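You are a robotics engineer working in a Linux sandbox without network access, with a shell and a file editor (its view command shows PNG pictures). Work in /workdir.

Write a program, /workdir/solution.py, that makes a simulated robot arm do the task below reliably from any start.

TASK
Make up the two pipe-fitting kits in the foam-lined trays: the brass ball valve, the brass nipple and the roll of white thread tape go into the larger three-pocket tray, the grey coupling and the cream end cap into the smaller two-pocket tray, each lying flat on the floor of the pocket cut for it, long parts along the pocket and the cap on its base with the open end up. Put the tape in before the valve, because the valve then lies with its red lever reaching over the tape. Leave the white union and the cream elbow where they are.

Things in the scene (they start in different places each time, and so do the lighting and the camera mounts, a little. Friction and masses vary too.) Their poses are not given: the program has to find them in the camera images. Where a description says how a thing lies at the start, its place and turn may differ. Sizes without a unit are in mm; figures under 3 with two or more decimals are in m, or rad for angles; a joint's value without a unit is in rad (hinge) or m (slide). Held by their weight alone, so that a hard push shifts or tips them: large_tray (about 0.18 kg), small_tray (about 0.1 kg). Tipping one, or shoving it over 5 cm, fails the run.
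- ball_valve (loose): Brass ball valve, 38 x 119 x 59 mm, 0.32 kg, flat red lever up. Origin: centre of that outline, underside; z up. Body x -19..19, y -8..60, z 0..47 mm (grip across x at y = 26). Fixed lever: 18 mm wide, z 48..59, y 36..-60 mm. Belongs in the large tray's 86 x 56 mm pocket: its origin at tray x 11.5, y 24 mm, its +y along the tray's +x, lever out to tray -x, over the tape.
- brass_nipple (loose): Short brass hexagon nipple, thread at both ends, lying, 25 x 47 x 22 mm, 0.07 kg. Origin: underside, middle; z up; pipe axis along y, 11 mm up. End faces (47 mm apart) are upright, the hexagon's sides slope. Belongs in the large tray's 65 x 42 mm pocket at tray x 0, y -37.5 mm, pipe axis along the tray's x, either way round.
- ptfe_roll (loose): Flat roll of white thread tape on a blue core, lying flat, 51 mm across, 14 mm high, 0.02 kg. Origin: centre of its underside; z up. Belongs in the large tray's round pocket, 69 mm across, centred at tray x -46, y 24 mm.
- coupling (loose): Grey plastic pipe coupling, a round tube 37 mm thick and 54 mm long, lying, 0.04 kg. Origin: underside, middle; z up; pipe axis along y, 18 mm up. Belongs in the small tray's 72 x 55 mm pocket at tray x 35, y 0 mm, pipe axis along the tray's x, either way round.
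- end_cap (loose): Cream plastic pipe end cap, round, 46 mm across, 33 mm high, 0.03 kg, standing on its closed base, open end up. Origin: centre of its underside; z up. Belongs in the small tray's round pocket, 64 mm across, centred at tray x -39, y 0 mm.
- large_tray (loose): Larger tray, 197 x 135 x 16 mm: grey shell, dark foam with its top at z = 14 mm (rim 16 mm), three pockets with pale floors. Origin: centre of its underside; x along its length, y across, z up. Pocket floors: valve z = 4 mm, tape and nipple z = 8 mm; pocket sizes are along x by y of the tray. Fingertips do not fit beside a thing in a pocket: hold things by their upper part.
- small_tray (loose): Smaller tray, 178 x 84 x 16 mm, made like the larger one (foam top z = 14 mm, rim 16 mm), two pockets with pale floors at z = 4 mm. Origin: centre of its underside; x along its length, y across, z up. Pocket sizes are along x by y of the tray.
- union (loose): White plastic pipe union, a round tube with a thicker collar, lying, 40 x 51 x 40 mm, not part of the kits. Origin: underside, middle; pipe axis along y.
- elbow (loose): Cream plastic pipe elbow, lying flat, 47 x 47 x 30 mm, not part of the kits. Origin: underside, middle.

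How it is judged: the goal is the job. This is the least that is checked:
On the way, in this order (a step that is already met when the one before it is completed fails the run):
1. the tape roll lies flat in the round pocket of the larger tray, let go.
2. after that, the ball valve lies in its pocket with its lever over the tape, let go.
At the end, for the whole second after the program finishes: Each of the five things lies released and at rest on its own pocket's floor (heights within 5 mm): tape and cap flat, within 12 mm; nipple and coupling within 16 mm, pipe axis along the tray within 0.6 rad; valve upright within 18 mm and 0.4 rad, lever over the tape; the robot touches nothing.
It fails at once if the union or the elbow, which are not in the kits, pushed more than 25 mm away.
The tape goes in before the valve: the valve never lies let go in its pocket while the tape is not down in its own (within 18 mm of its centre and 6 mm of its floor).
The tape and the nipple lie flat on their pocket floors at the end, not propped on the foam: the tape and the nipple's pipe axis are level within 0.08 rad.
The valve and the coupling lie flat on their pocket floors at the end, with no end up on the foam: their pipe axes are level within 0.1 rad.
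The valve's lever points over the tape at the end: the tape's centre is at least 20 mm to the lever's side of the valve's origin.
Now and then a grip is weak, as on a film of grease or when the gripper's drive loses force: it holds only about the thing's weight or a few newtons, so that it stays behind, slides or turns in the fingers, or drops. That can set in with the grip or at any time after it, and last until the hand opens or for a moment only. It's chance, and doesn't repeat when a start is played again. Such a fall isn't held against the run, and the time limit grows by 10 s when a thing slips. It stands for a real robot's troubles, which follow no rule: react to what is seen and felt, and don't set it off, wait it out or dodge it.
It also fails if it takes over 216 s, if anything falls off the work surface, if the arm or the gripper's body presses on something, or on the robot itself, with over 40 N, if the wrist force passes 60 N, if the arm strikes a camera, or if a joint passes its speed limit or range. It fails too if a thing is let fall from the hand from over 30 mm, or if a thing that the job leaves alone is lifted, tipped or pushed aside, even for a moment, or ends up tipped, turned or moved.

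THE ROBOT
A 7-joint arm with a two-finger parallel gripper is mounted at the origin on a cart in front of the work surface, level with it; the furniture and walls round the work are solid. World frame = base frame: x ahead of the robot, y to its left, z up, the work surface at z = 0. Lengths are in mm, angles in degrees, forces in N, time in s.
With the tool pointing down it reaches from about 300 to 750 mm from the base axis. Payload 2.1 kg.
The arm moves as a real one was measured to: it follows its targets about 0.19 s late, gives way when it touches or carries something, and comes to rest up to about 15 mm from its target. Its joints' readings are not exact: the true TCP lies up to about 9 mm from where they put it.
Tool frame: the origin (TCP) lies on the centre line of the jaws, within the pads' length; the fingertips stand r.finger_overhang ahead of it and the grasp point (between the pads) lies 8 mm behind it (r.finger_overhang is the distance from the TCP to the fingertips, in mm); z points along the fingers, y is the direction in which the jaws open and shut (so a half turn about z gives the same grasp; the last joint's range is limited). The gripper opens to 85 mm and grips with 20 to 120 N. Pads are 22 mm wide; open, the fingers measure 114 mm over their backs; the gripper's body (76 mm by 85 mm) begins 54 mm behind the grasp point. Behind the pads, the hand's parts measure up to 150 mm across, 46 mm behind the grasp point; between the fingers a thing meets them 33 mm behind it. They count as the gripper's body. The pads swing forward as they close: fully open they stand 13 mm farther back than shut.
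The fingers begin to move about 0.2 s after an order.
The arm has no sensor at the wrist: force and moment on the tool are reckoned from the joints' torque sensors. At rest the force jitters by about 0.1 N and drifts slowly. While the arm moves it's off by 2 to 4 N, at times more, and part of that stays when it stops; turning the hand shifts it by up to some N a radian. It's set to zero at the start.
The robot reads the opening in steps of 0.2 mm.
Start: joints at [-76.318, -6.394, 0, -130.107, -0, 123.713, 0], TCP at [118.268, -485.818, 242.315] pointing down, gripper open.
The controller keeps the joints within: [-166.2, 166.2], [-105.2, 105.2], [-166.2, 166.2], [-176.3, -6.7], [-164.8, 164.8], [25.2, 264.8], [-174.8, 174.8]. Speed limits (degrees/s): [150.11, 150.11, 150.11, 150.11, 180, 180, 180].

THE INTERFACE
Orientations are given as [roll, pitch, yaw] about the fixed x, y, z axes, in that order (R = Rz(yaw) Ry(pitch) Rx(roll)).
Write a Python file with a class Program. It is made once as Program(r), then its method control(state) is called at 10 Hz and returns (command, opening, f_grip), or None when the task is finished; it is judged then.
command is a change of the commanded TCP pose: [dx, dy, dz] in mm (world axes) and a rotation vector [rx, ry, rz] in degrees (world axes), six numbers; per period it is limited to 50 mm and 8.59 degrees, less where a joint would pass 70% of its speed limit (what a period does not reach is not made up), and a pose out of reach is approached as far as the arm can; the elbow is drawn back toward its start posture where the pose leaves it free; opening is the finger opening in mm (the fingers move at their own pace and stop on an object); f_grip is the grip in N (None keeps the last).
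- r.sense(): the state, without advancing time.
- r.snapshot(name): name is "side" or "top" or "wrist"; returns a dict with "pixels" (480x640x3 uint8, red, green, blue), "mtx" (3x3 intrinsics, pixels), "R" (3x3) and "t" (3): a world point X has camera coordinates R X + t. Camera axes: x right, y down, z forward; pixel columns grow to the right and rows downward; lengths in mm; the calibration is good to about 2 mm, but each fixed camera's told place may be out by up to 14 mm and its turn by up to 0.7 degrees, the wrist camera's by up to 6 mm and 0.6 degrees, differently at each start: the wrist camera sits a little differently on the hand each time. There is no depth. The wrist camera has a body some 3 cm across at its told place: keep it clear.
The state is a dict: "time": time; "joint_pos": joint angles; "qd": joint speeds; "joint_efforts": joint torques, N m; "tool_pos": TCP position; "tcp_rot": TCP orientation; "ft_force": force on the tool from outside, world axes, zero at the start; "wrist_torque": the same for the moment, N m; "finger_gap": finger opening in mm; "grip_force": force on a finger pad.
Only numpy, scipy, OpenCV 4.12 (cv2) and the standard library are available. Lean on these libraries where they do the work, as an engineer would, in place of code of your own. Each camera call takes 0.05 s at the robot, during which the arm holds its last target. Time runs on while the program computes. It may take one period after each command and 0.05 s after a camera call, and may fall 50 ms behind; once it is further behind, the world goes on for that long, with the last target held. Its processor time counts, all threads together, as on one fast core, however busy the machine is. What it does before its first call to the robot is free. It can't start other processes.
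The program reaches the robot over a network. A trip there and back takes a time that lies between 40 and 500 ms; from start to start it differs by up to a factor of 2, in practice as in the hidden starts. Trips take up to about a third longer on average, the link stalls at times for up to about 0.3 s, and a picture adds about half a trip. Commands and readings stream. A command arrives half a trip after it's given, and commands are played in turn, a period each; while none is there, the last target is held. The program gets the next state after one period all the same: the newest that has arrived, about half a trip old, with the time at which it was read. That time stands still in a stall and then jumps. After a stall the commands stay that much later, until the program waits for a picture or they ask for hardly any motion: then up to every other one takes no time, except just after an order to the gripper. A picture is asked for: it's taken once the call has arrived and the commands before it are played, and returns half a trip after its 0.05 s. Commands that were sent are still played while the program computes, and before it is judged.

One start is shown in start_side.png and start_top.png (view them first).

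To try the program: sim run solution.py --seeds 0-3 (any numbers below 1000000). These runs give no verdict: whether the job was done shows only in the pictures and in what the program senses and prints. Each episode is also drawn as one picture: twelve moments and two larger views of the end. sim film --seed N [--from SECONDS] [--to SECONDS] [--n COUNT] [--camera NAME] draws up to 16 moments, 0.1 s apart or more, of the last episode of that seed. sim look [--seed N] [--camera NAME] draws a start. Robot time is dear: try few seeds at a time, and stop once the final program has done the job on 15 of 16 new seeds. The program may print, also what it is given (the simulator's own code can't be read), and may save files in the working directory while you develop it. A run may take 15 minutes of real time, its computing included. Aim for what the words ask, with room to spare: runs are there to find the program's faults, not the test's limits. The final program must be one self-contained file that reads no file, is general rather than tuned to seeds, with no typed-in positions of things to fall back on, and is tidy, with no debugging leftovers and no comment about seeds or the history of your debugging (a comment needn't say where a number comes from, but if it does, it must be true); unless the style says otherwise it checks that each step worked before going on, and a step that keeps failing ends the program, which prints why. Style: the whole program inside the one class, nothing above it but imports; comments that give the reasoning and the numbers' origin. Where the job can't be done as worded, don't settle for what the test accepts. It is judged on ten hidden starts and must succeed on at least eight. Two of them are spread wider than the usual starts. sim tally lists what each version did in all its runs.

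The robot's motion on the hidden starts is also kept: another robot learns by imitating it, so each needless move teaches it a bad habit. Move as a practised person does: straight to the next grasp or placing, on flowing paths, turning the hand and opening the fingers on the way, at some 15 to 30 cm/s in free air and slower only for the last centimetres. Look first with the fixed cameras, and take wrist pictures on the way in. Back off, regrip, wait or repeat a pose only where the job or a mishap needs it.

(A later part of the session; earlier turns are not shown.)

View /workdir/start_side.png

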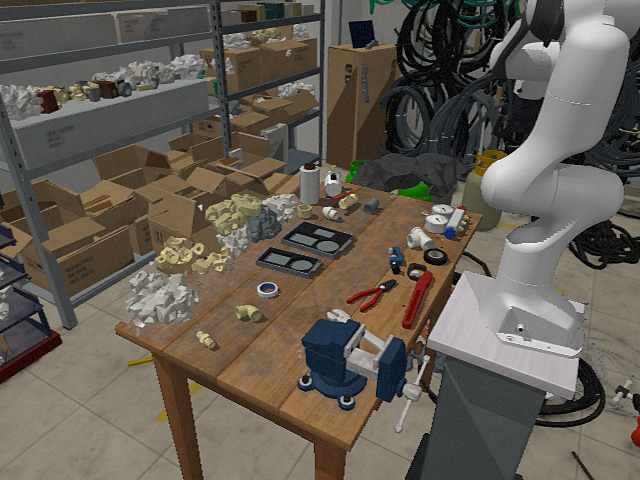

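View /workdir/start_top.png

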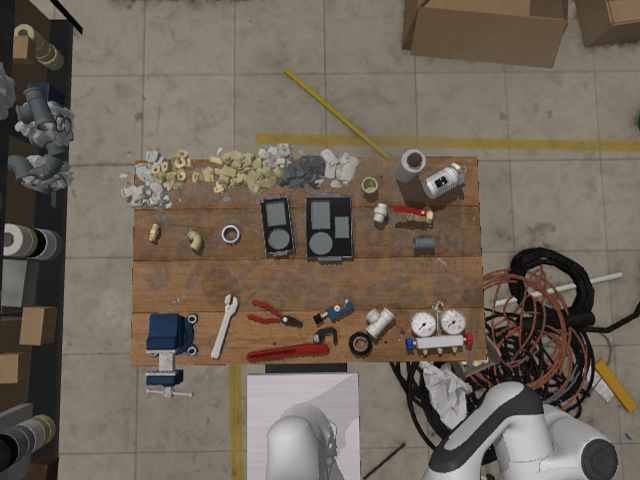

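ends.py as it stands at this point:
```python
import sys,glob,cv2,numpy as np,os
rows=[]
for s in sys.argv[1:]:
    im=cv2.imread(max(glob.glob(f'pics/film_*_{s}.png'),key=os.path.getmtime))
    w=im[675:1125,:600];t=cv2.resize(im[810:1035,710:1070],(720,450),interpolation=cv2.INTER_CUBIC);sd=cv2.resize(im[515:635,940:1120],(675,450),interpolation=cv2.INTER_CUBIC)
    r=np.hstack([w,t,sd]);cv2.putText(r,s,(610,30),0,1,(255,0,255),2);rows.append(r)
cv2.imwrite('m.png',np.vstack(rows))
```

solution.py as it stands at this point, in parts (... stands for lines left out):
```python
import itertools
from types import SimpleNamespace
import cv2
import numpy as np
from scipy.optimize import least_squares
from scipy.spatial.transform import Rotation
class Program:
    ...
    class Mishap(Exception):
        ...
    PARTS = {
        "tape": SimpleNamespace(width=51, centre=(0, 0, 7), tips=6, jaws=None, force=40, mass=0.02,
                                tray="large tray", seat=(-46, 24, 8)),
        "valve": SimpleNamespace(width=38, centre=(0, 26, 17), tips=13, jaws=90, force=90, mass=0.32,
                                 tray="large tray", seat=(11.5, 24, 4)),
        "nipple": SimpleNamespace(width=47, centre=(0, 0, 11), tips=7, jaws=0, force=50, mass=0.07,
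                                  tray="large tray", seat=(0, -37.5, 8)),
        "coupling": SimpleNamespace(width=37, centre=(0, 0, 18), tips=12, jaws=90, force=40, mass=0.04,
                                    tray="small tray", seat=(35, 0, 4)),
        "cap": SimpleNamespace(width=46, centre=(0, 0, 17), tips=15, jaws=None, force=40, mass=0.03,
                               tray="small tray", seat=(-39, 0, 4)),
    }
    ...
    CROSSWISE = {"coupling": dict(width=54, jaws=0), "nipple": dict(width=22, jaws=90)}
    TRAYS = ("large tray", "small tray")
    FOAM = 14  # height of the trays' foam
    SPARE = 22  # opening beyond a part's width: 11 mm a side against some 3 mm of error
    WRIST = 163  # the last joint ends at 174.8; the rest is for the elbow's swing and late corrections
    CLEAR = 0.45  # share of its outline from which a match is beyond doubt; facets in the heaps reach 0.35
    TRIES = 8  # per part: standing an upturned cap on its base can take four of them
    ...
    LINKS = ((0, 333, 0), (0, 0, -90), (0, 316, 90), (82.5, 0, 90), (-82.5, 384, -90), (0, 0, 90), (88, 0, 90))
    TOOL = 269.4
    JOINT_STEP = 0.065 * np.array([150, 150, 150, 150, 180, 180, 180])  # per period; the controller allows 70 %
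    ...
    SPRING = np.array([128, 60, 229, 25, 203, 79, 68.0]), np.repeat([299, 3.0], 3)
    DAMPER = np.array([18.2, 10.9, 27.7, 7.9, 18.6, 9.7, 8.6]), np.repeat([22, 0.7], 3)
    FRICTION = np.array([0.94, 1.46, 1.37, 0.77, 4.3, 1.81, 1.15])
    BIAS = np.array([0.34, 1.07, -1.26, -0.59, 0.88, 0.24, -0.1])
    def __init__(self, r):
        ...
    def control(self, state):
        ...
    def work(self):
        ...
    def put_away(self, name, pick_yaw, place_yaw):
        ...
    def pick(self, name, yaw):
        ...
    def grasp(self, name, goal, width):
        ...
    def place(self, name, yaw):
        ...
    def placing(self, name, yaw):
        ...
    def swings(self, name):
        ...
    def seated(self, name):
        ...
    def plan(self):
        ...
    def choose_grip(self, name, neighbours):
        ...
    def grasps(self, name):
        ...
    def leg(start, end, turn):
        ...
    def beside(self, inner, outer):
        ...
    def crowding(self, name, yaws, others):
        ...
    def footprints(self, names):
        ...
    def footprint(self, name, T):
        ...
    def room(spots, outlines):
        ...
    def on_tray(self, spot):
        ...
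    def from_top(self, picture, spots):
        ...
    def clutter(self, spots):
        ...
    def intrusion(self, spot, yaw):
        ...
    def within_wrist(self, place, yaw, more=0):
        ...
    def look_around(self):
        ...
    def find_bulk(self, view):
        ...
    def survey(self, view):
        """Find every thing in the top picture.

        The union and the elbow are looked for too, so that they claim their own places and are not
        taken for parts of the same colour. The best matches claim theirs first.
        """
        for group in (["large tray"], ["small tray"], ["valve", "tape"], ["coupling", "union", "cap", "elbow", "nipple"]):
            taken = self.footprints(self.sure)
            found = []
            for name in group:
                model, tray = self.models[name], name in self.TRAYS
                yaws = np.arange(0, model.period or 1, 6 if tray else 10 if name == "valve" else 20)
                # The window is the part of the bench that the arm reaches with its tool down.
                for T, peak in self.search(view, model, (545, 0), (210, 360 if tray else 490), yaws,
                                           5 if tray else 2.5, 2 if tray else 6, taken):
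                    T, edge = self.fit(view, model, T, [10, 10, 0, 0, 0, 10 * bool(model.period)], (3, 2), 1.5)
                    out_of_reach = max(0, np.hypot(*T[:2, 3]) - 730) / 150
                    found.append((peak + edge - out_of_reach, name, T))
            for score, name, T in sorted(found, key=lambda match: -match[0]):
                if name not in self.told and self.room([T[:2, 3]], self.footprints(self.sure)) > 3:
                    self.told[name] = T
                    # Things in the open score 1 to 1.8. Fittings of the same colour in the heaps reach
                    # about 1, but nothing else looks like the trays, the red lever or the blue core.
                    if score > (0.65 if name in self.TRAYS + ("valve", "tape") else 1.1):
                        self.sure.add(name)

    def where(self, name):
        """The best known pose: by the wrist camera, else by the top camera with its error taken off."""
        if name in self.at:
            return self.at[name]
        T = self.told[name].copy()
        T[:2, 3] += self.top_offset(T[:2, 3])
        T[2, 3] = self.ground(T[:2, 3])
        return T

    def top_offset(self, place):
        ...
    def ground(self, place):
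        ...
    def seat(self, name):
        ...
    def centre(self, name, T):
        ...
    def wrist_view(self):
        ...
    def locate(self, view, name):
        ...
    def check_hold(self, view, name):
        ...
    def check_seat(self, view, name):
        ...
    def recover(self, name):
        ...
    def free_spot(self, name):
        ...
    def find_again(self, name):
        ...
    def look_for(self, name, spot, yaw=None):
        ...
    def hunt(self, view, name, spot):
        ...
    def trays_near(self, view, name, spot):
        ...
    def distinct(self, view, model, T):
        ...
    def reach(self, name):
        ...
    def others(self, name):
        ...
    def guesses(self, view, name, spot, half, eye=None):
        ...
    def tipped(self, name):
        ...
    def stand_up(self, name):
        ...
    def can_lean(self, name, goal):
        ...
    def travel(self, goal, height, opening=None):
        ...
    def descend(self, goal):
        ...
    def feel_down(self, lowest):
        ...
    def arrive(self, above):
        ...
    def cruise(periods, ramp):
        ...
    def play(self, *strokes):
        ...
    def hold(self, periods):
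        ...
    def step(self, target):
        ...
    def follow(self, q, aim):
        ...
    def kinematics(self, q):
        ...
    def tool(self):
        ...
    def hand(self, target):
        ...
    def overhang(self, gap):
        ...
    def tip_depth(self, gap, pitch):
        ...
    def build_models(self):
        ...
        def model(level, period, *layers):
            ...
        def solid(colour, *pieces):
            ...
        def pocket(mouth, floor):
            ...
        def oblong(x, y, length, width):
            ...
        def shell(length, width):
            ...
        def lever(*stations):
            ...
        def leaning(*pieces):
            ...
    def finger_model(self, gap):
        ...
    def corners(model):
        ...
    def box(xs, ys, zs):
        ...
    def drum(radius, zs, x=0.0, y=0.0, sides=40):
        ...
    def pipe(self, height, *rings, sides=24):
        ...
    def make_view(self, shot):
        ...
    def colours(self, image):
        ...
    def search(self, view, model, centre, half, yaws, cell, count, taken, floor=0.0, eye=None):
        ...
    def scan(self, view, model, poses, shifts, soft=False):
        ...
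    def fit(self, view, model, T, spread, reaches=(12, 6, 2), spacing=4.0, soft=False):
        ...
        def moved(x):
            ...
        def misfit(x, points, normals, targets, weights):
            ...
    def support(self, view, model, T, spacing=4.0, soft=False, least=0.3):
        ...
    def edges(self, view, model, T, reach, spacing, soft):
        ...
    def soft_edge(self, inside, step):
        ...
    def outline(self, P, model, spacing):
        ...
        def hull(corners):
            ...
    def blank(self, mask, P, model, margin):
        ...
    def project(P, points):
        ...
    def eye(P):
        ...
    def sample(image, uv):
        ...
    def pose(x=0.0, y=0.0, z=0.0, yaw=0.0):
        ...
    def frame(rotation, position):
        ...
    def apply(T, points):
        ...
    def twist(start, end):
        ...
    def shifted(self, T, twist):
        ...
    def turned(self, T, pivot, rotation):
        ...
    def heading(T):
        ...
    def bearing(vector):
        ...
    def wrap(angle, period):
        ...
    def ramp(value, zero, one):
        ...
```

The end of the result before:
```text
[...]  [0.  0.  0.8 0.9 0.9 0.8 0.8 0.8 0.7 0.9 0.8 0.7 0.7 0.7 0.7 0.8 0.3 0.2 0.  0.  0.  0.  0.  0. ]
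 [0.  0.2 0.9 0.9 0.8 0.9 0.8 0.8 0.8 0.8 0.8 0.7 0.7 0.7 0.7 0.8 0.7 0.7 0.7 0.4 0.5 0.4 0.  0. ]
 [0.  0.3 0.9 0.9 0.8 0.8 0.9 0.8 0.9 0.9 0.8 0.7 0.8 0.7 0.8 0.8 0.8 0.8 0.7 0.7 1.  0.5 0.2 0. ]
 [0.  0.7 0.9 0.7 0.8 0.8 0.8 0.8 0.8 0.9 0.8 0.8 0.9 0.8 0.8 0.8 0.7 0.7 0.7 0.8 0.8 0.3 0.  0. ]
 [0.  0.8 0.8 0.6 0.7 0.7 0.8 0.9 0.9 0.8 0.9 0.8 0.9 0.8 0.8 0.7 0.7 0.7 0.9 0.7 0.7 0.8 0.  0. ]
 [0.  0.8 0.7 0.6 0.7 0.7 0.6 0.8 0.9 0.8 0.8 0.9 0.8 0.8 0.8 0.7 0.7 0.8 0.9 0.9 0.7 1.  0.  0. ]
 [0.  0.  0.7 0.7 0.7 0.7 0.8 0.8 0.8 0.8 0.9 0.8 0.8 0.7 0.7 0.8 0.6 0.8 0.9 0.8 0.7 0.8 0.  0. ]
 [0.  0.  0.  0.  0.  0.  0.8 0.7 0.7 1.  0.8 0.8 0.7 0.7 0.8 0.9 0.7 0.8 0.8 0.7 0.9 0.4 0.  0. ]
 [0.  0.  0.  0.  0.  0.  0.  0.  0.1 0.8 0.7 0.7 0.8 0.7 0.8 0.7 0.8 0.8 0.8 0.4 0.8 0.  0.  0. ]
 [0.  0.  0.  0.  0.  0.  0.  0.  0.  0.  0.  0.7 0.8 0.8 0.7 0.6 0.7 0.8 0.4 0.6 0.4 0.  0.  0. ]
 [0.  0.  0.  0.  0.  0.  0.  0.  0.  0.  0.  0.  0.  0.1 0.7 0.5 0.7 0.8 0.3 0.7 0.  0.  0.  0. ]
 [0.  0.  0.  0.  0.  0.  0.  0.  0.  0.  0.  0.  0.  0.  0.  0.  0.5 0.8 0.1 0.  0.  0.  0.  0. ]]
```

```bash
cd /workdir && cat > t_c2.py <<'E'
import pickle,cv2,numpy as np,glob,os,sys
from types import SimpleNamespace as NS
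cv2.setNumThreads(1)
from solution import Program
st=pickle.load(open('d/probe1.pkl','rb'))[1][2]
T=pickle.load(open('tops.pkl','rb'));tops=[(s,T[s]) for s in range(60)]+[(f[-8:-4],pickle.load(open(f,'rb'))) for f in sorted(glob.glob('d/top*.pkl'),key=os.path.getmtime)]
G=["coupling","union","cap","elbow","nipple"];out={}
for s,S in tops:
    p=Program(NS(finger_overhang=11,snapshot=lambda n:S if n=='top' else st[1],sense=lambda:st[3]));p.look_around()
    out[s]=({n:T[:2,3] for n,T in p.told.items()},set(p.sure))
    if len(sys.argv)>2: continue
    sc={}
    for n in G:
        m=p.models[n]
        for X,pk in p.search(p.top,m,(545,0),(210,490),np.arange(0,m.period or 1,20),2.5,6,p.footprints(['large tray','small tray','valve','tape'])):
            F,e=p.fit(p.top,m,X,[10,10,0,0,0,10*bool(m.period)],(3,2),1.5)
            for o in G:
                if np.linalg.norm(F[:2,3]-p.told[o][:2,3])<15: sc[n,o]=max(sc.get((n,o),0),pk+e)
    lum=lambda n:p.sample(p.top.image,p.project(p.top.P,p.apply(p.told[n],p.box([-6,0,6],[-12,0,12],[25])))[None]).mean()
    wood=np.median(p.top.image.mean(2)[p.top.colour['wood']>.9])
    print(s,'lum/wood c %.2f u %.2f'%(lum('coupling')/wood,lum('union')/wood),' '.join('%s %.2f'%(n[:3],sc.get((n,n),0)) for n in G),'|',' '.join('%s@%s %.2f'%(n[:3],o[:3],v) for (n,o),v in sc.items() if n!=o and v>sc.get((o,o),0)-.25))
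pickle.dump(out,open(sys.argv[1],'wb'))
E
python3 t_c2.py d/sv_old.pkl
```

View /workdir/pics/part_13_700.png

```text
0 lum/wood c 1.06 u 1.84 cou 1.73 uni 1.54 cap 1.21 elb 1.32 nip 1.68 | nip@elb 1.13 nip@cap 0.97
1 lum/wood c 1.04 u 1.49 cou 1.69 uni 1.14 cap 1.25 elb 1.29 nip 1.64 | nip@elb 1.08
2 lum/wood c 1.08 u 1.89 cou 1.58 uni 1.44 cap 1.55 elb 1.29 nip 1.61 | nip@elb 1.11
3 lum/wood c 1.11 u 1.86 cou 1.74 uni 1.61 cap 1.27 elb 1.30 nip 1.69 | nip@elb 1.11
4 lum/wood c 1.12 u 1.84 cou 1.71 uni 1.47 cap 1.32 elb 1.27 nip 1.73 | nip@elb 1.31
5 lum/wood c 1.16 u 1.72 cou 1.70 uni 1.33 cap 1.31 elb 1.30 nip 1.48 | nip@elb 1.12
6 lum/wood c 1.09 u 1.72 cou 1.59 uni 1.48 cap 1.18 elb 1.36 nip 1.34 | nip@elb 1.13 nip@cap 0.98
7 lum/wood c 1.12 u 1.81 cou 1.75 uni 1.34 cap 1.27 elb 1.36 nip 1.75 | nip@elb 1.12
8 lum/wood c 1.09 u 1.80 cou 1.63 uni 1.12 cap 1.28 elb 1.40 nip 1.52 | nip@elb 1.17
9 lum/wood c 1.10 u 1.85 cou 1.61 uni 1.34 cap 1.38 elb 1.45 nip 1.64 | 
10 lum/wood c 0.94 u 1.57 cou 1.30 uni 1.50 cap 1.38 elb 1.25 nip 1.59 | nip@elb 1.10
11 lum/wood c 1.09 u 1.89 cou 1.27 uni 1.51 cap 1.47 elb 1.31 nip 1.67 | 
12 lum/wood c 1.10 u 1.89 cou 1.60 uni 1.53 cap 1.34 elb 1.43 nip 1.56 | 
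13 lum/wood c 1.08 u 1.83 cou 1.61 uni 1.53 cap 1.37 elb 1.38 nip 1.61 | 
14 lum/wood c 0.95 u 1.68 cou 1.76 uni 1.56 cap 1.37 elb 1.39 nip 1.53 | 
15 lum/wood c 1.14 u 1.76 cou 1.54 uni 1.37 cap 1.25 elb 1.27 nip 1.56 | nip@elb 1.08
16 lum/wood c 1.11 u 1.81 cou 1.75 uni 1.49 cap 1.35 elb 1.39 nip 1.64 | 
17 lum/wood c 1.09 u 1.63 cou 1.38 uni 0.96 cap 1.15 elb 1.24 nip 1.41 | nip@elb 1.15 nip@cap 0.97
18 lum/wood c 1.04 u 1.85 cou 1.70 uni 1.44 cap 1.12 elb 1.26 nip 1.61 | nip@elb 1.06 nip@cap 0.94
19 lum/wood c 1.07 u 1.78 cou 1.67 uni 1.54 cap 1.30 elb 1.24 nip 1.63 | nip@elb 1.23
20 lum/wood c 1.03 u 1.98 cou 1.14 uni 1.53 cap 1.42 elb 1.41 nip 1.69 | uni@cou 0.96
21 lum/wood c 1.09 u 1.83 cou 1.65 uni 1.53 cap 1.30 elb 1.28 nip 1.60 | nip@elb 1.13
22 lum/wood c 1.13 u 1.79 cou 1.67 uni 1.50 cap 1.32 elb 0.91 nip 1.56 | 
23 lum/wood c 0.94 u 1.61 cou 1.64 uni 1.26 cap 1.59 elb 1.34 nip 1.47 | nip@elb 1.13
24 lum/wood c 1.13 u 1.76 cou 1.64 uni 1.50 cap 1.38 elb 1.23 nip 1.45 | nip@elb 1.19
25 lum/wood c 1.07 u 1.69 cou 1.67 uni 1.44 cap 1.17 elb 1.42 nip 1.65 | nip@cap 0.96
26 lum/wood c 1.08 u 1.80 cou 1.61 uni 1.51 cap 1.12 elb 1.37 nip 1.54 | elb@cap 0.90 nip@cap 1.00
27 lum/wood c 1.08 u 1.89 cou 1.65 uni 1.49 cap 1.42 elb 1.40 nip 1.57 | 
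28 lum/wood c 1.12 u 1.87 cou 1.69 uni 1.54 cap 1.43 elb 1.37 nip 1.68 | nip@elb 1.13
29 lum/wood c 0.99 u 1.65 cou 1.64 uni 1.37 cap 1.20 elb 1.41 nip 1.59 | 
30 lum/wood c 1.11 u 1.57 cou 1.69 uni 1.20 cap 1.51 elb 1.33 nip 1.63 | nip@elb 1.10
31 lum/wood c 1.14 u 2.00 cou 1.62 uni 1.41 cap 1.36 elb 0.86 nip 1.56 | 
32 lum/wood c 1.15 u 1.73 cou 1.79 uni 1.55 cap 1.26 elb 1.41 nip 1.50 | 
33 lum/wood c 1.00 u 1.40 cou 1.65 uni 1.18 cap 1.47 elb 1.37 nip 1.67 | 
34 lum/wood c 1.11 u 1.56 cou 1.29 uni 1.13 cap 1.37 elb 1.39 nip 1.48 | uni@cou 1.12
35 lum/wood c 1.10 u 1.78 cou 1.65 uni 1.30 cap 0.56 elb 1.22 nip 1.69 | elb@cap 0.87 nip@elb 1.16
36 lum/wood c 1.10 u 1.81 cou 1.51 uni 1.18 cap 1.34 elb 0.87 nip 1.47 | 
37 lum/wood c 1.10 u 1.83 cou 1.75 uni 1.43 cap 1.28 elb 0.85 nip 1.70 | cap@elb 0.60
38 lum/wood c 1.10 u 1.80 cou 1.65 uni 1.42 cap 1.39 elb 1.36 nip 1.62 | nip@elb 1.13
39 lum/wood c 1.10 u 1.86 cou 1.72 uni 1.47 cap 1.35 elb 1.32 nip 1.67 | nip@elb 1.18
40 lum/wood c 1.10 u 1.90 cou 1.58 uni 1.56 cap 1.26 elb 1.38 nip 1.64 | nip@elb 1.13
41 lum/wood c 1.00 u 1.67 cou 1.63 uni 1.59 cap 1.27 elb 1.20 nip 1.59 | nip@elb 1.10
42 lum/wood c 1.13 u 1.85 cou 1.62 uni 1.56 cap 1.33 elb 1.41 nip 1.66 | 
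43 lum/wood c 1.12 u 1.91 cou 1.66 uni 1.10 cap 1.14 elb 1.20 nip 1.53 | elb@cap 0.93 nip@elb 1.08 nip@cap 0.97
44 lum/wood c 0.96 u 1.60 cou 1.66 uni 1.49 cap 1.51 elb 1.29 nip 1.53 | 
45 lum/wood c 1.11 u 1.96 cou 1.69 uni 1.40 cap 1.44 elb 1.38 nip 1.64 | nip@elb 1.14
46 lum/wood c 1.08 u 1.80 cou 1.70 uni 1.30 cap 1.29 elb 1.42 nip 1.39 | 
47 lum/wood c 1.12 u 1.85 cou 1.69 uni 1.48 cap 1.30 elb 1.43 nip 1.64 | 
48 lum/wood c 0.93 u 1.37 cou 1.66 uni 1.05 cap 1.32 elb 1.19 nip 1.49 | nip@elb 1.14
49 lum/wood c 1.10 u 1.96 cou 1.70 uni 1.50 cap 1.29 elb 1.43 nip 1.66 | 
50 lum/wood c 0.97 u 1.72 cou 1.76 uni 1.48 cap 0.84 elb 1.41 nip 1.10 | elb@cap 0.88 elb@nip 0.88 nip@cap 1.10
51 lum/wood c 1.10 u 1.78 cou 1.62 uni 1.29 cap 1.35 elb 1.19 nip 1.64 | nip@elb 0.95
52 lum/wood c 1.00 u 1.83 cou 1.21 uni 1.55 cap 1.68 elb 1.41 nip 1.63 | 
53 lum/wood c 1.11 u 1.83 cou 1.72 uni 1.56 cap 1.38 elb 1.34 nip 1.64 | nip@elb 1.12
54 lum/wood c 1.11 u 1.82 cou 1.47 uni 1.46 cap 1.23 elb 1.37 nip 1.59 | 
55 lum/wood c 1.10 u 1.85 cou 1.62 uni 1.43 cap 1.13 elb 1.35 nip 1.68 | elb@cap 0.96
56 lum/wood c 1.13 u 1.88 cou 1.64 uni 1.52 cap 1.46 elb 1.35 nip 1.73 | nip@elb 1.12
57 lum/wood c 1.10 u 1.89 cou 1.72 uni 1.49 cap 1.22 elb 1.33 nip 1.61 | nip@elb 1.16
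58 lum/wood c 1.04 u 1.77 cou 1.60 uni 1.48 cap 1.35 elb 1.36 nip 1.51 | nip@elb 1.11
59 lum/wood c 1.09 u 1.80 cou 1.76 uni 1.50 cap 1.31 elb 1.38 nip 1.59 | 
6356 lum/wood c 1.13 u 1.78 cou 1.68 uni 1.33 cap 1.34 elb 1.38 nip 1.65 | nip@elb 1.15
6368 lum/wood c 1.08 u 1.92 cou 1.71 uni 1.54 cap 1.27 elb 1.35 nip 1.57 | 
2831 lum/wood c 1.66 u 1.10 cou 0.93 uni 1.26 cap 1.29 elb 0.87 nip 1.53 | cou@uni 1.20 uni@cou 1.10 nip@cap 1.05
```

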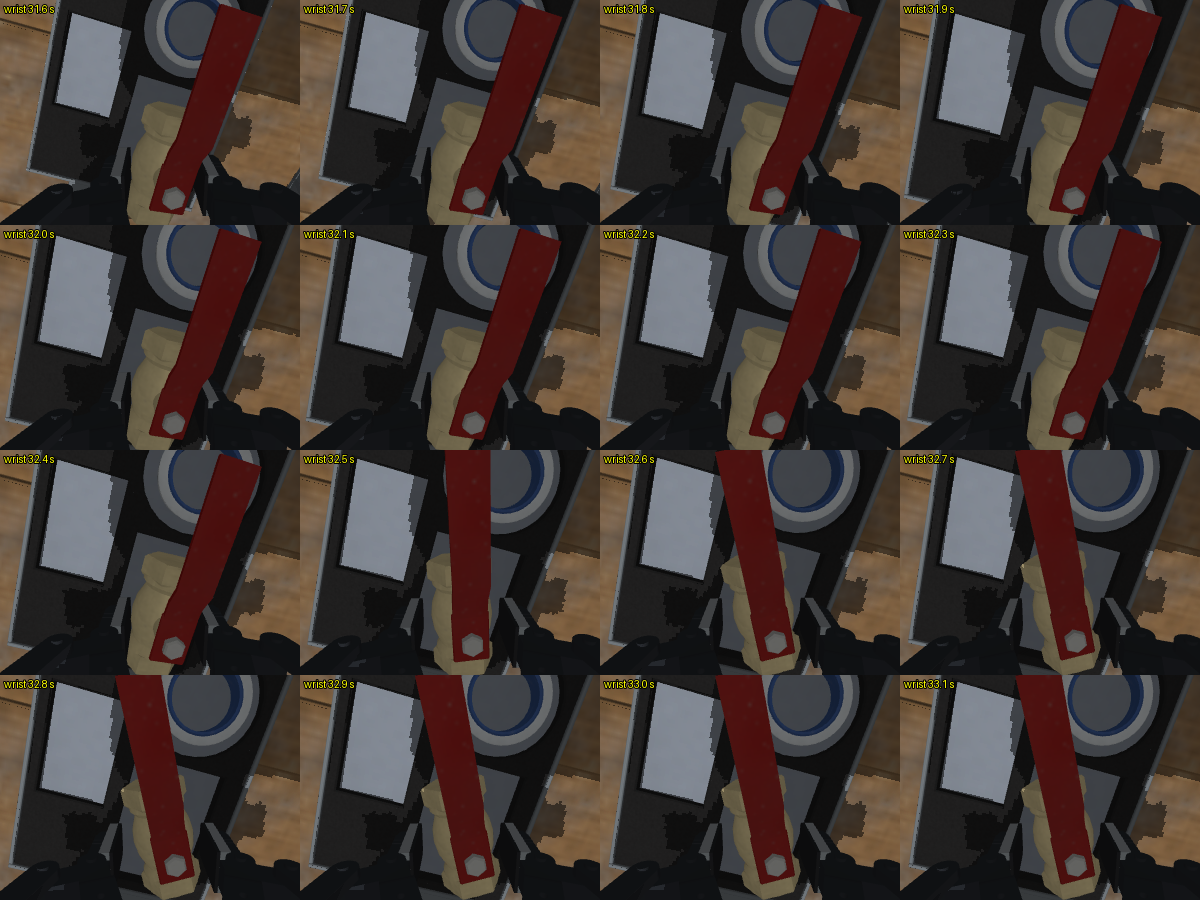

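```bash
cd /workdir && python3 - <<'E'
exec(open('ed.py').read())
sub('''                    found.append((peak + edge - out_of_reach, name, T))
''','''                    found.append((peak + edge - out_of_reach - 0.5 * self.wrong_shade(view, name, T), name, T))
''')
sub('''    def where(self, name):''','''    def wrong_shade(self, view, name, T):
        """Whether a match is too light for the grey coupling or too dark for the white union.

        From the top their shapes and hues are much alike, but the coupling has up to 1.16 times the
        bench's brightness and the union at least 1.37 times.
        """
        if name not in ("coupling", "union"):
            return False
        back = self.project(view.P @ T, self.box([-6, 0, 6], [-12, 0, 12], [25]))
        bench = np.median(view.image[view.colour["wood"] > 0.9].mean(axis=1))
        return (self.sample(view.image, back[None]).mean() > 1.27 * bench) == (name == "coupling")

    def where(self, name):''')
save()
E
awk 'length>125' solution.py; python3 t_c2.py d/sv_new.pkl q; python3 - <<'E'
import pickle,numpy as np
a,b=[pickle.load(open('/workdir/d/sv_%s.pkl'%x,'rb')) for x in('old','new')]
for s in a:
    mv={n:(a[s][0][n].round(),b[s][0][n].round()) for n in a[s][0] if np.linalg.norm(a[s][0][n]-b[s][0][n])>2}
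    if mv or a[s][1]!=b[s][1]: print(s,mv,'lost',a[s][1]-b[s][1],'won',b[s][1]-a[s][1])
E
```

```text
2831 {'union': (array([393., 265.]), array([355., 184.])), 'coupling': (array([348., 183.]), array([393., 265.]))} lost {'union'} won {'coupling'}
```

```bash
cd /workdir && cp solution.py sol_v9.py; sim run solution.py --seeds 703,800,801,802 | grep -v drawn; python3 ends.py 703 800 801 802
```

View /workdir/m.png

```text
seed 703: ran (50.93 s, 1.38 s of it while the program computed)
  peaks (forces smoothed over 0.04 s; joint_speed as a share of its limit): {'wrist_N': 13.25, 'joint_speed': 0.49}
  printed:
    Both kits are made up.
seed 800: ran (90.23 s, 2.38 s of it while the program computed)
  peaks (forces smoothed over 0.04 s; joint_speed as a share of its limit): {'wrist_N': 12.99, 'joint_speed': 0.51}
  printed:
    22.8 s, cap: the fingers have lost their hold on it.
    Both kits are made up.
seed 801: ran (56.84 s, 1.24 s of it while the program computed)
  peaks (forces smoothed over 0.04 s; joint_speed as a share of its limit): {'wrist_N': 13.28, 'joint_speed': 0.55}
  printed:
    Both kits are made up.
seed 802: ran (49.77 s, 1.19 s of it while the program computed)
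  peaks (forces smoothed over 0.04 s; joint_speed as a share of its limit): {'wrist_N': 7.75, 'joint_speed': 0.56}
  printed:
    Both kits are made up.
4 run
```

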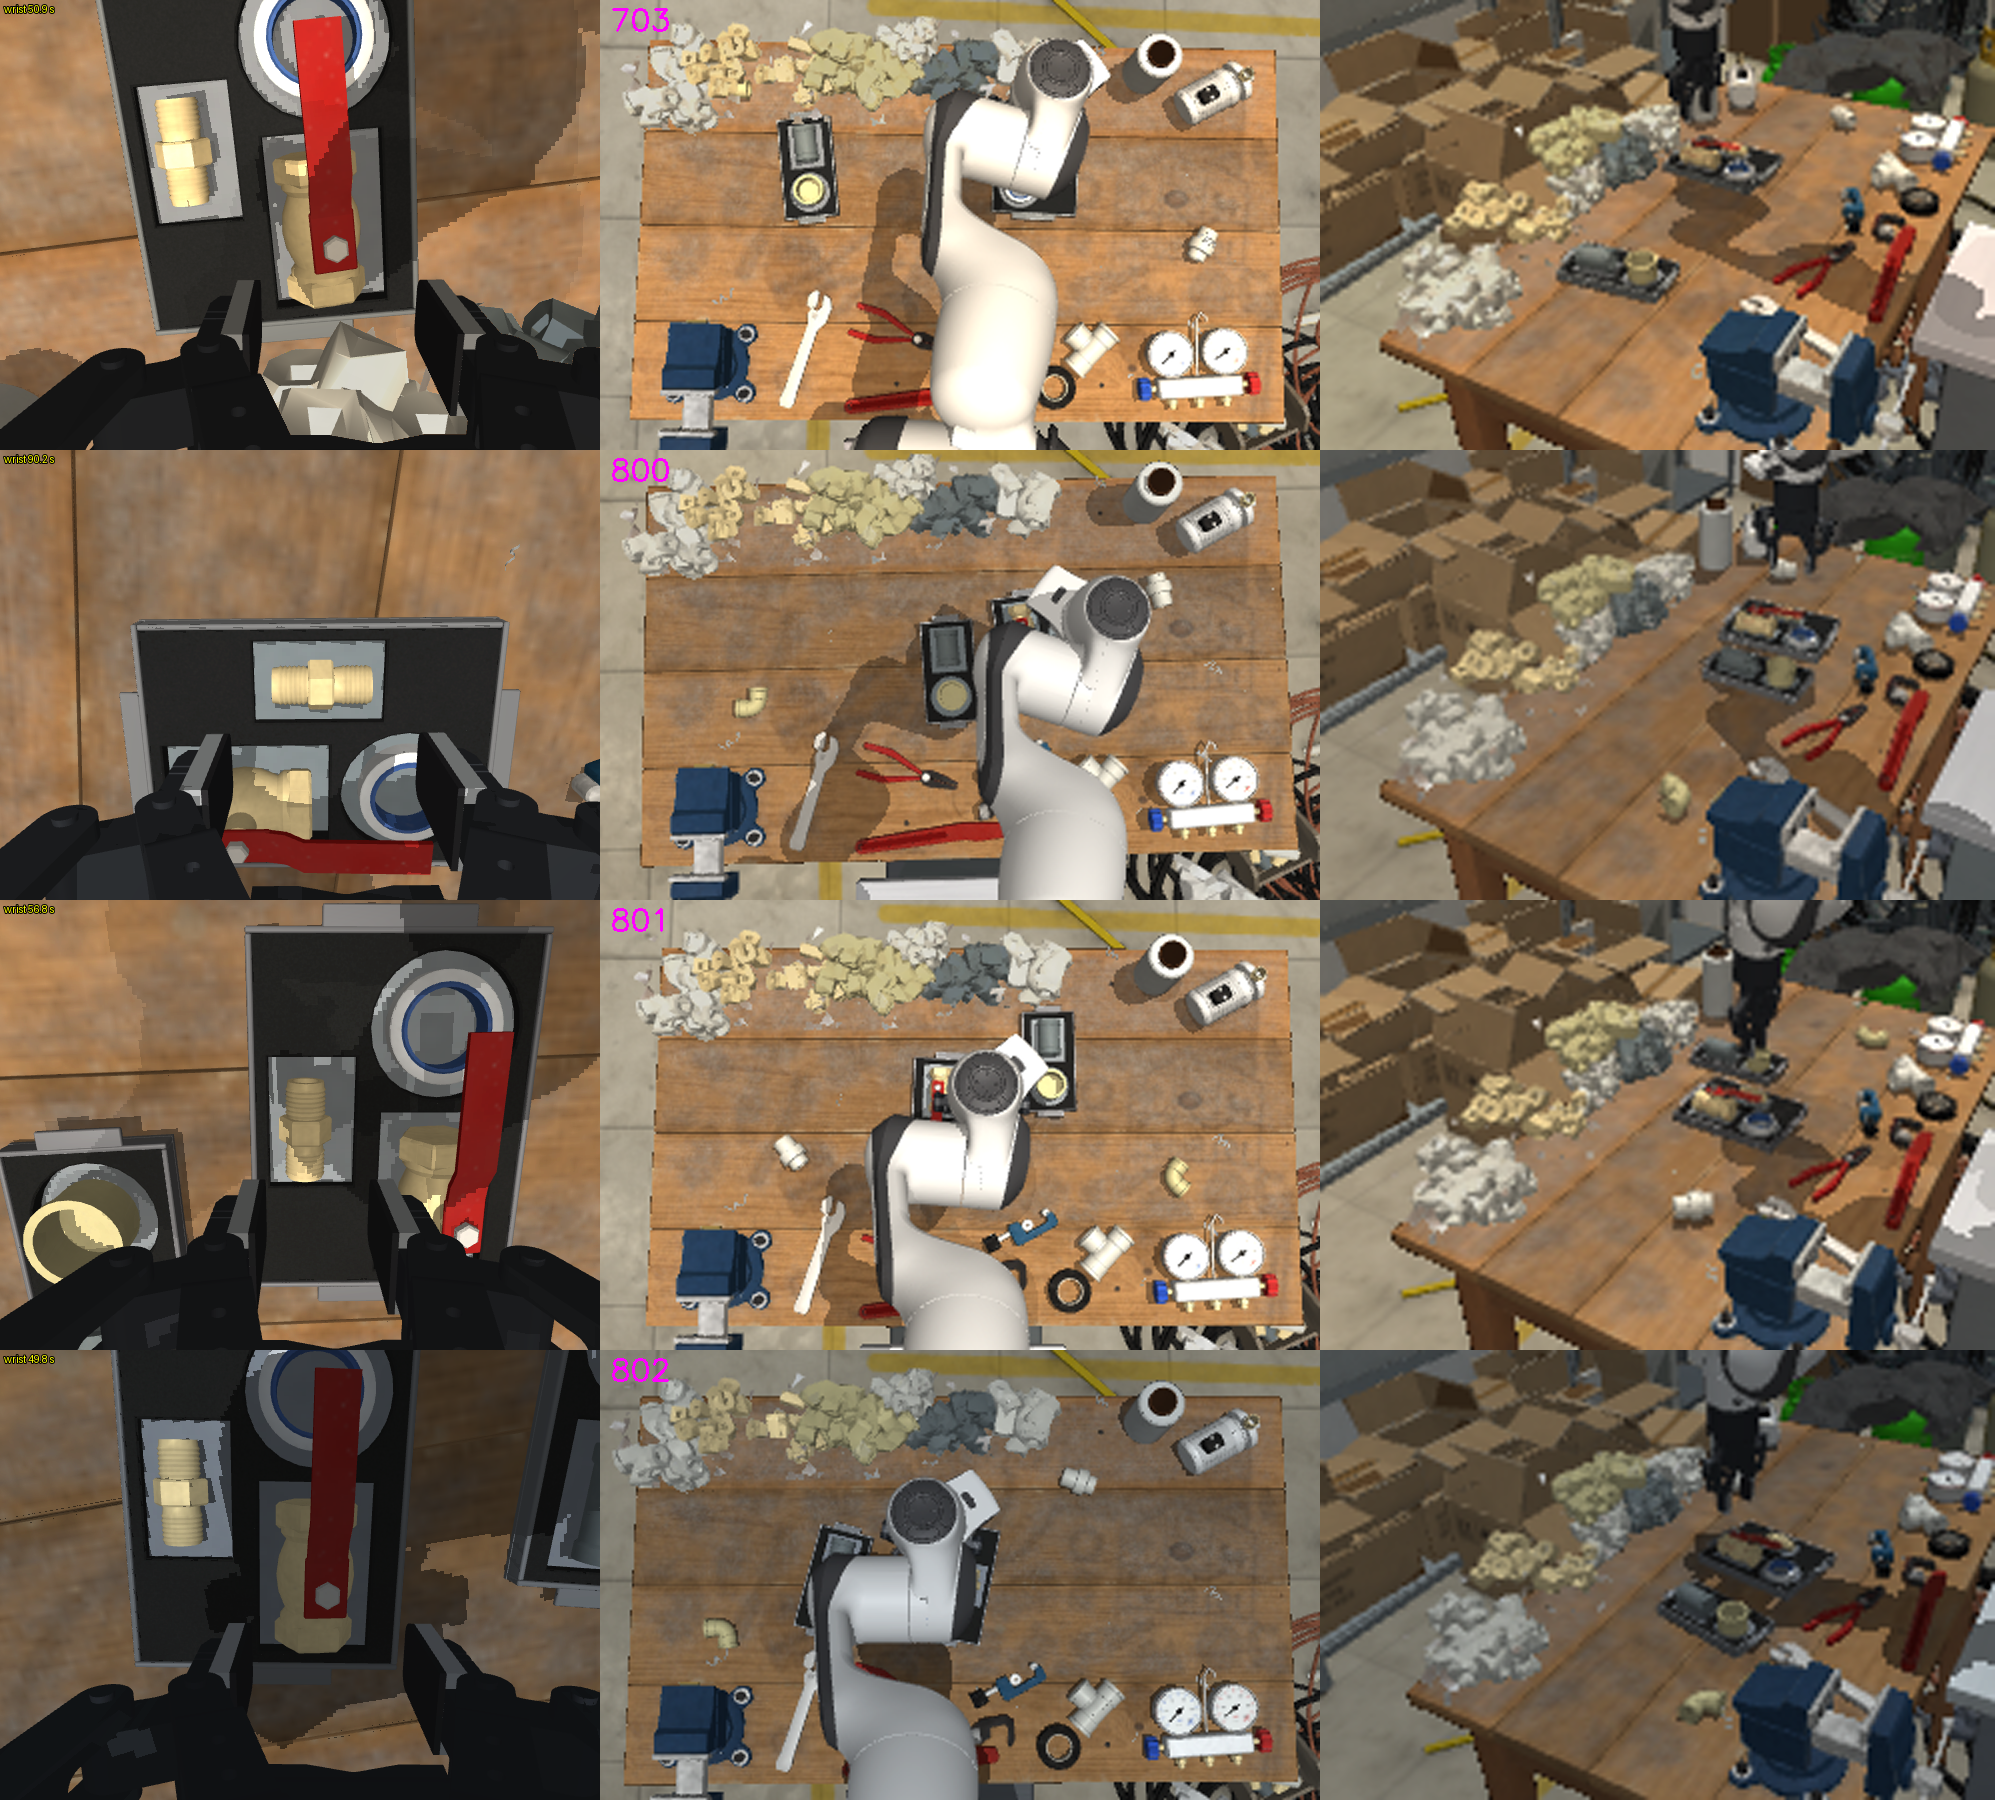

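```bash
cd /workdir && sim film --seed 800 --from 21 --to 66 --n 16 --camera wrist
```

```bash
cd /workdir && sim run solution.py --seeds 803-806 | grep -v drawn; python3 ends.py 803 804 805 806; cp $(ls -t pics/part_*_800.png | head -1) f800.png
```

View /workdir/f800.png

View /workdir/m.png

```text
picture: /workdir/pics/part_14_800.png
```

```text
seed 803: ran (61.24 s, 1.4 s of it while the program computed)
  peaks (forces smoothed over 0.04 s; joint_speed as a share of its limit): {'wrist_N': 8.71, 'joint_speed': 0.45}
  printed:
    36.2 s, cap: the fingers have lost their hold on it.
    Both kits are made up.
seed 804: ran (49.99 s, 1.11 s of it while the program computed)
  peaks (forces smoothed over 0.04 s; joint_speed as a share of its limit): {'wrist_N': 13.19, 'joint_speed': 0.38}
  printed:
    Both kits are made up.
seed 805: ran (55.29 s, 1.22 s of it while the program computed)
  peaks (forces smoothed over 0.04 s; joint_speed as a share of its limit): {'wrist_N': 13.01, 'joint_speed': 0.57}
  printed:
    Both kits are made up.
seed 806: ran (53.02 s, 1.28 s of it while the program computed)
  peaks (forces smoothed over 0.04 s; joint_speed as a share of its limit): {'wrist_N': 14.28, 'joint_speed': 0.5}
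  printed:
    Both kits are made up.
4 run
```

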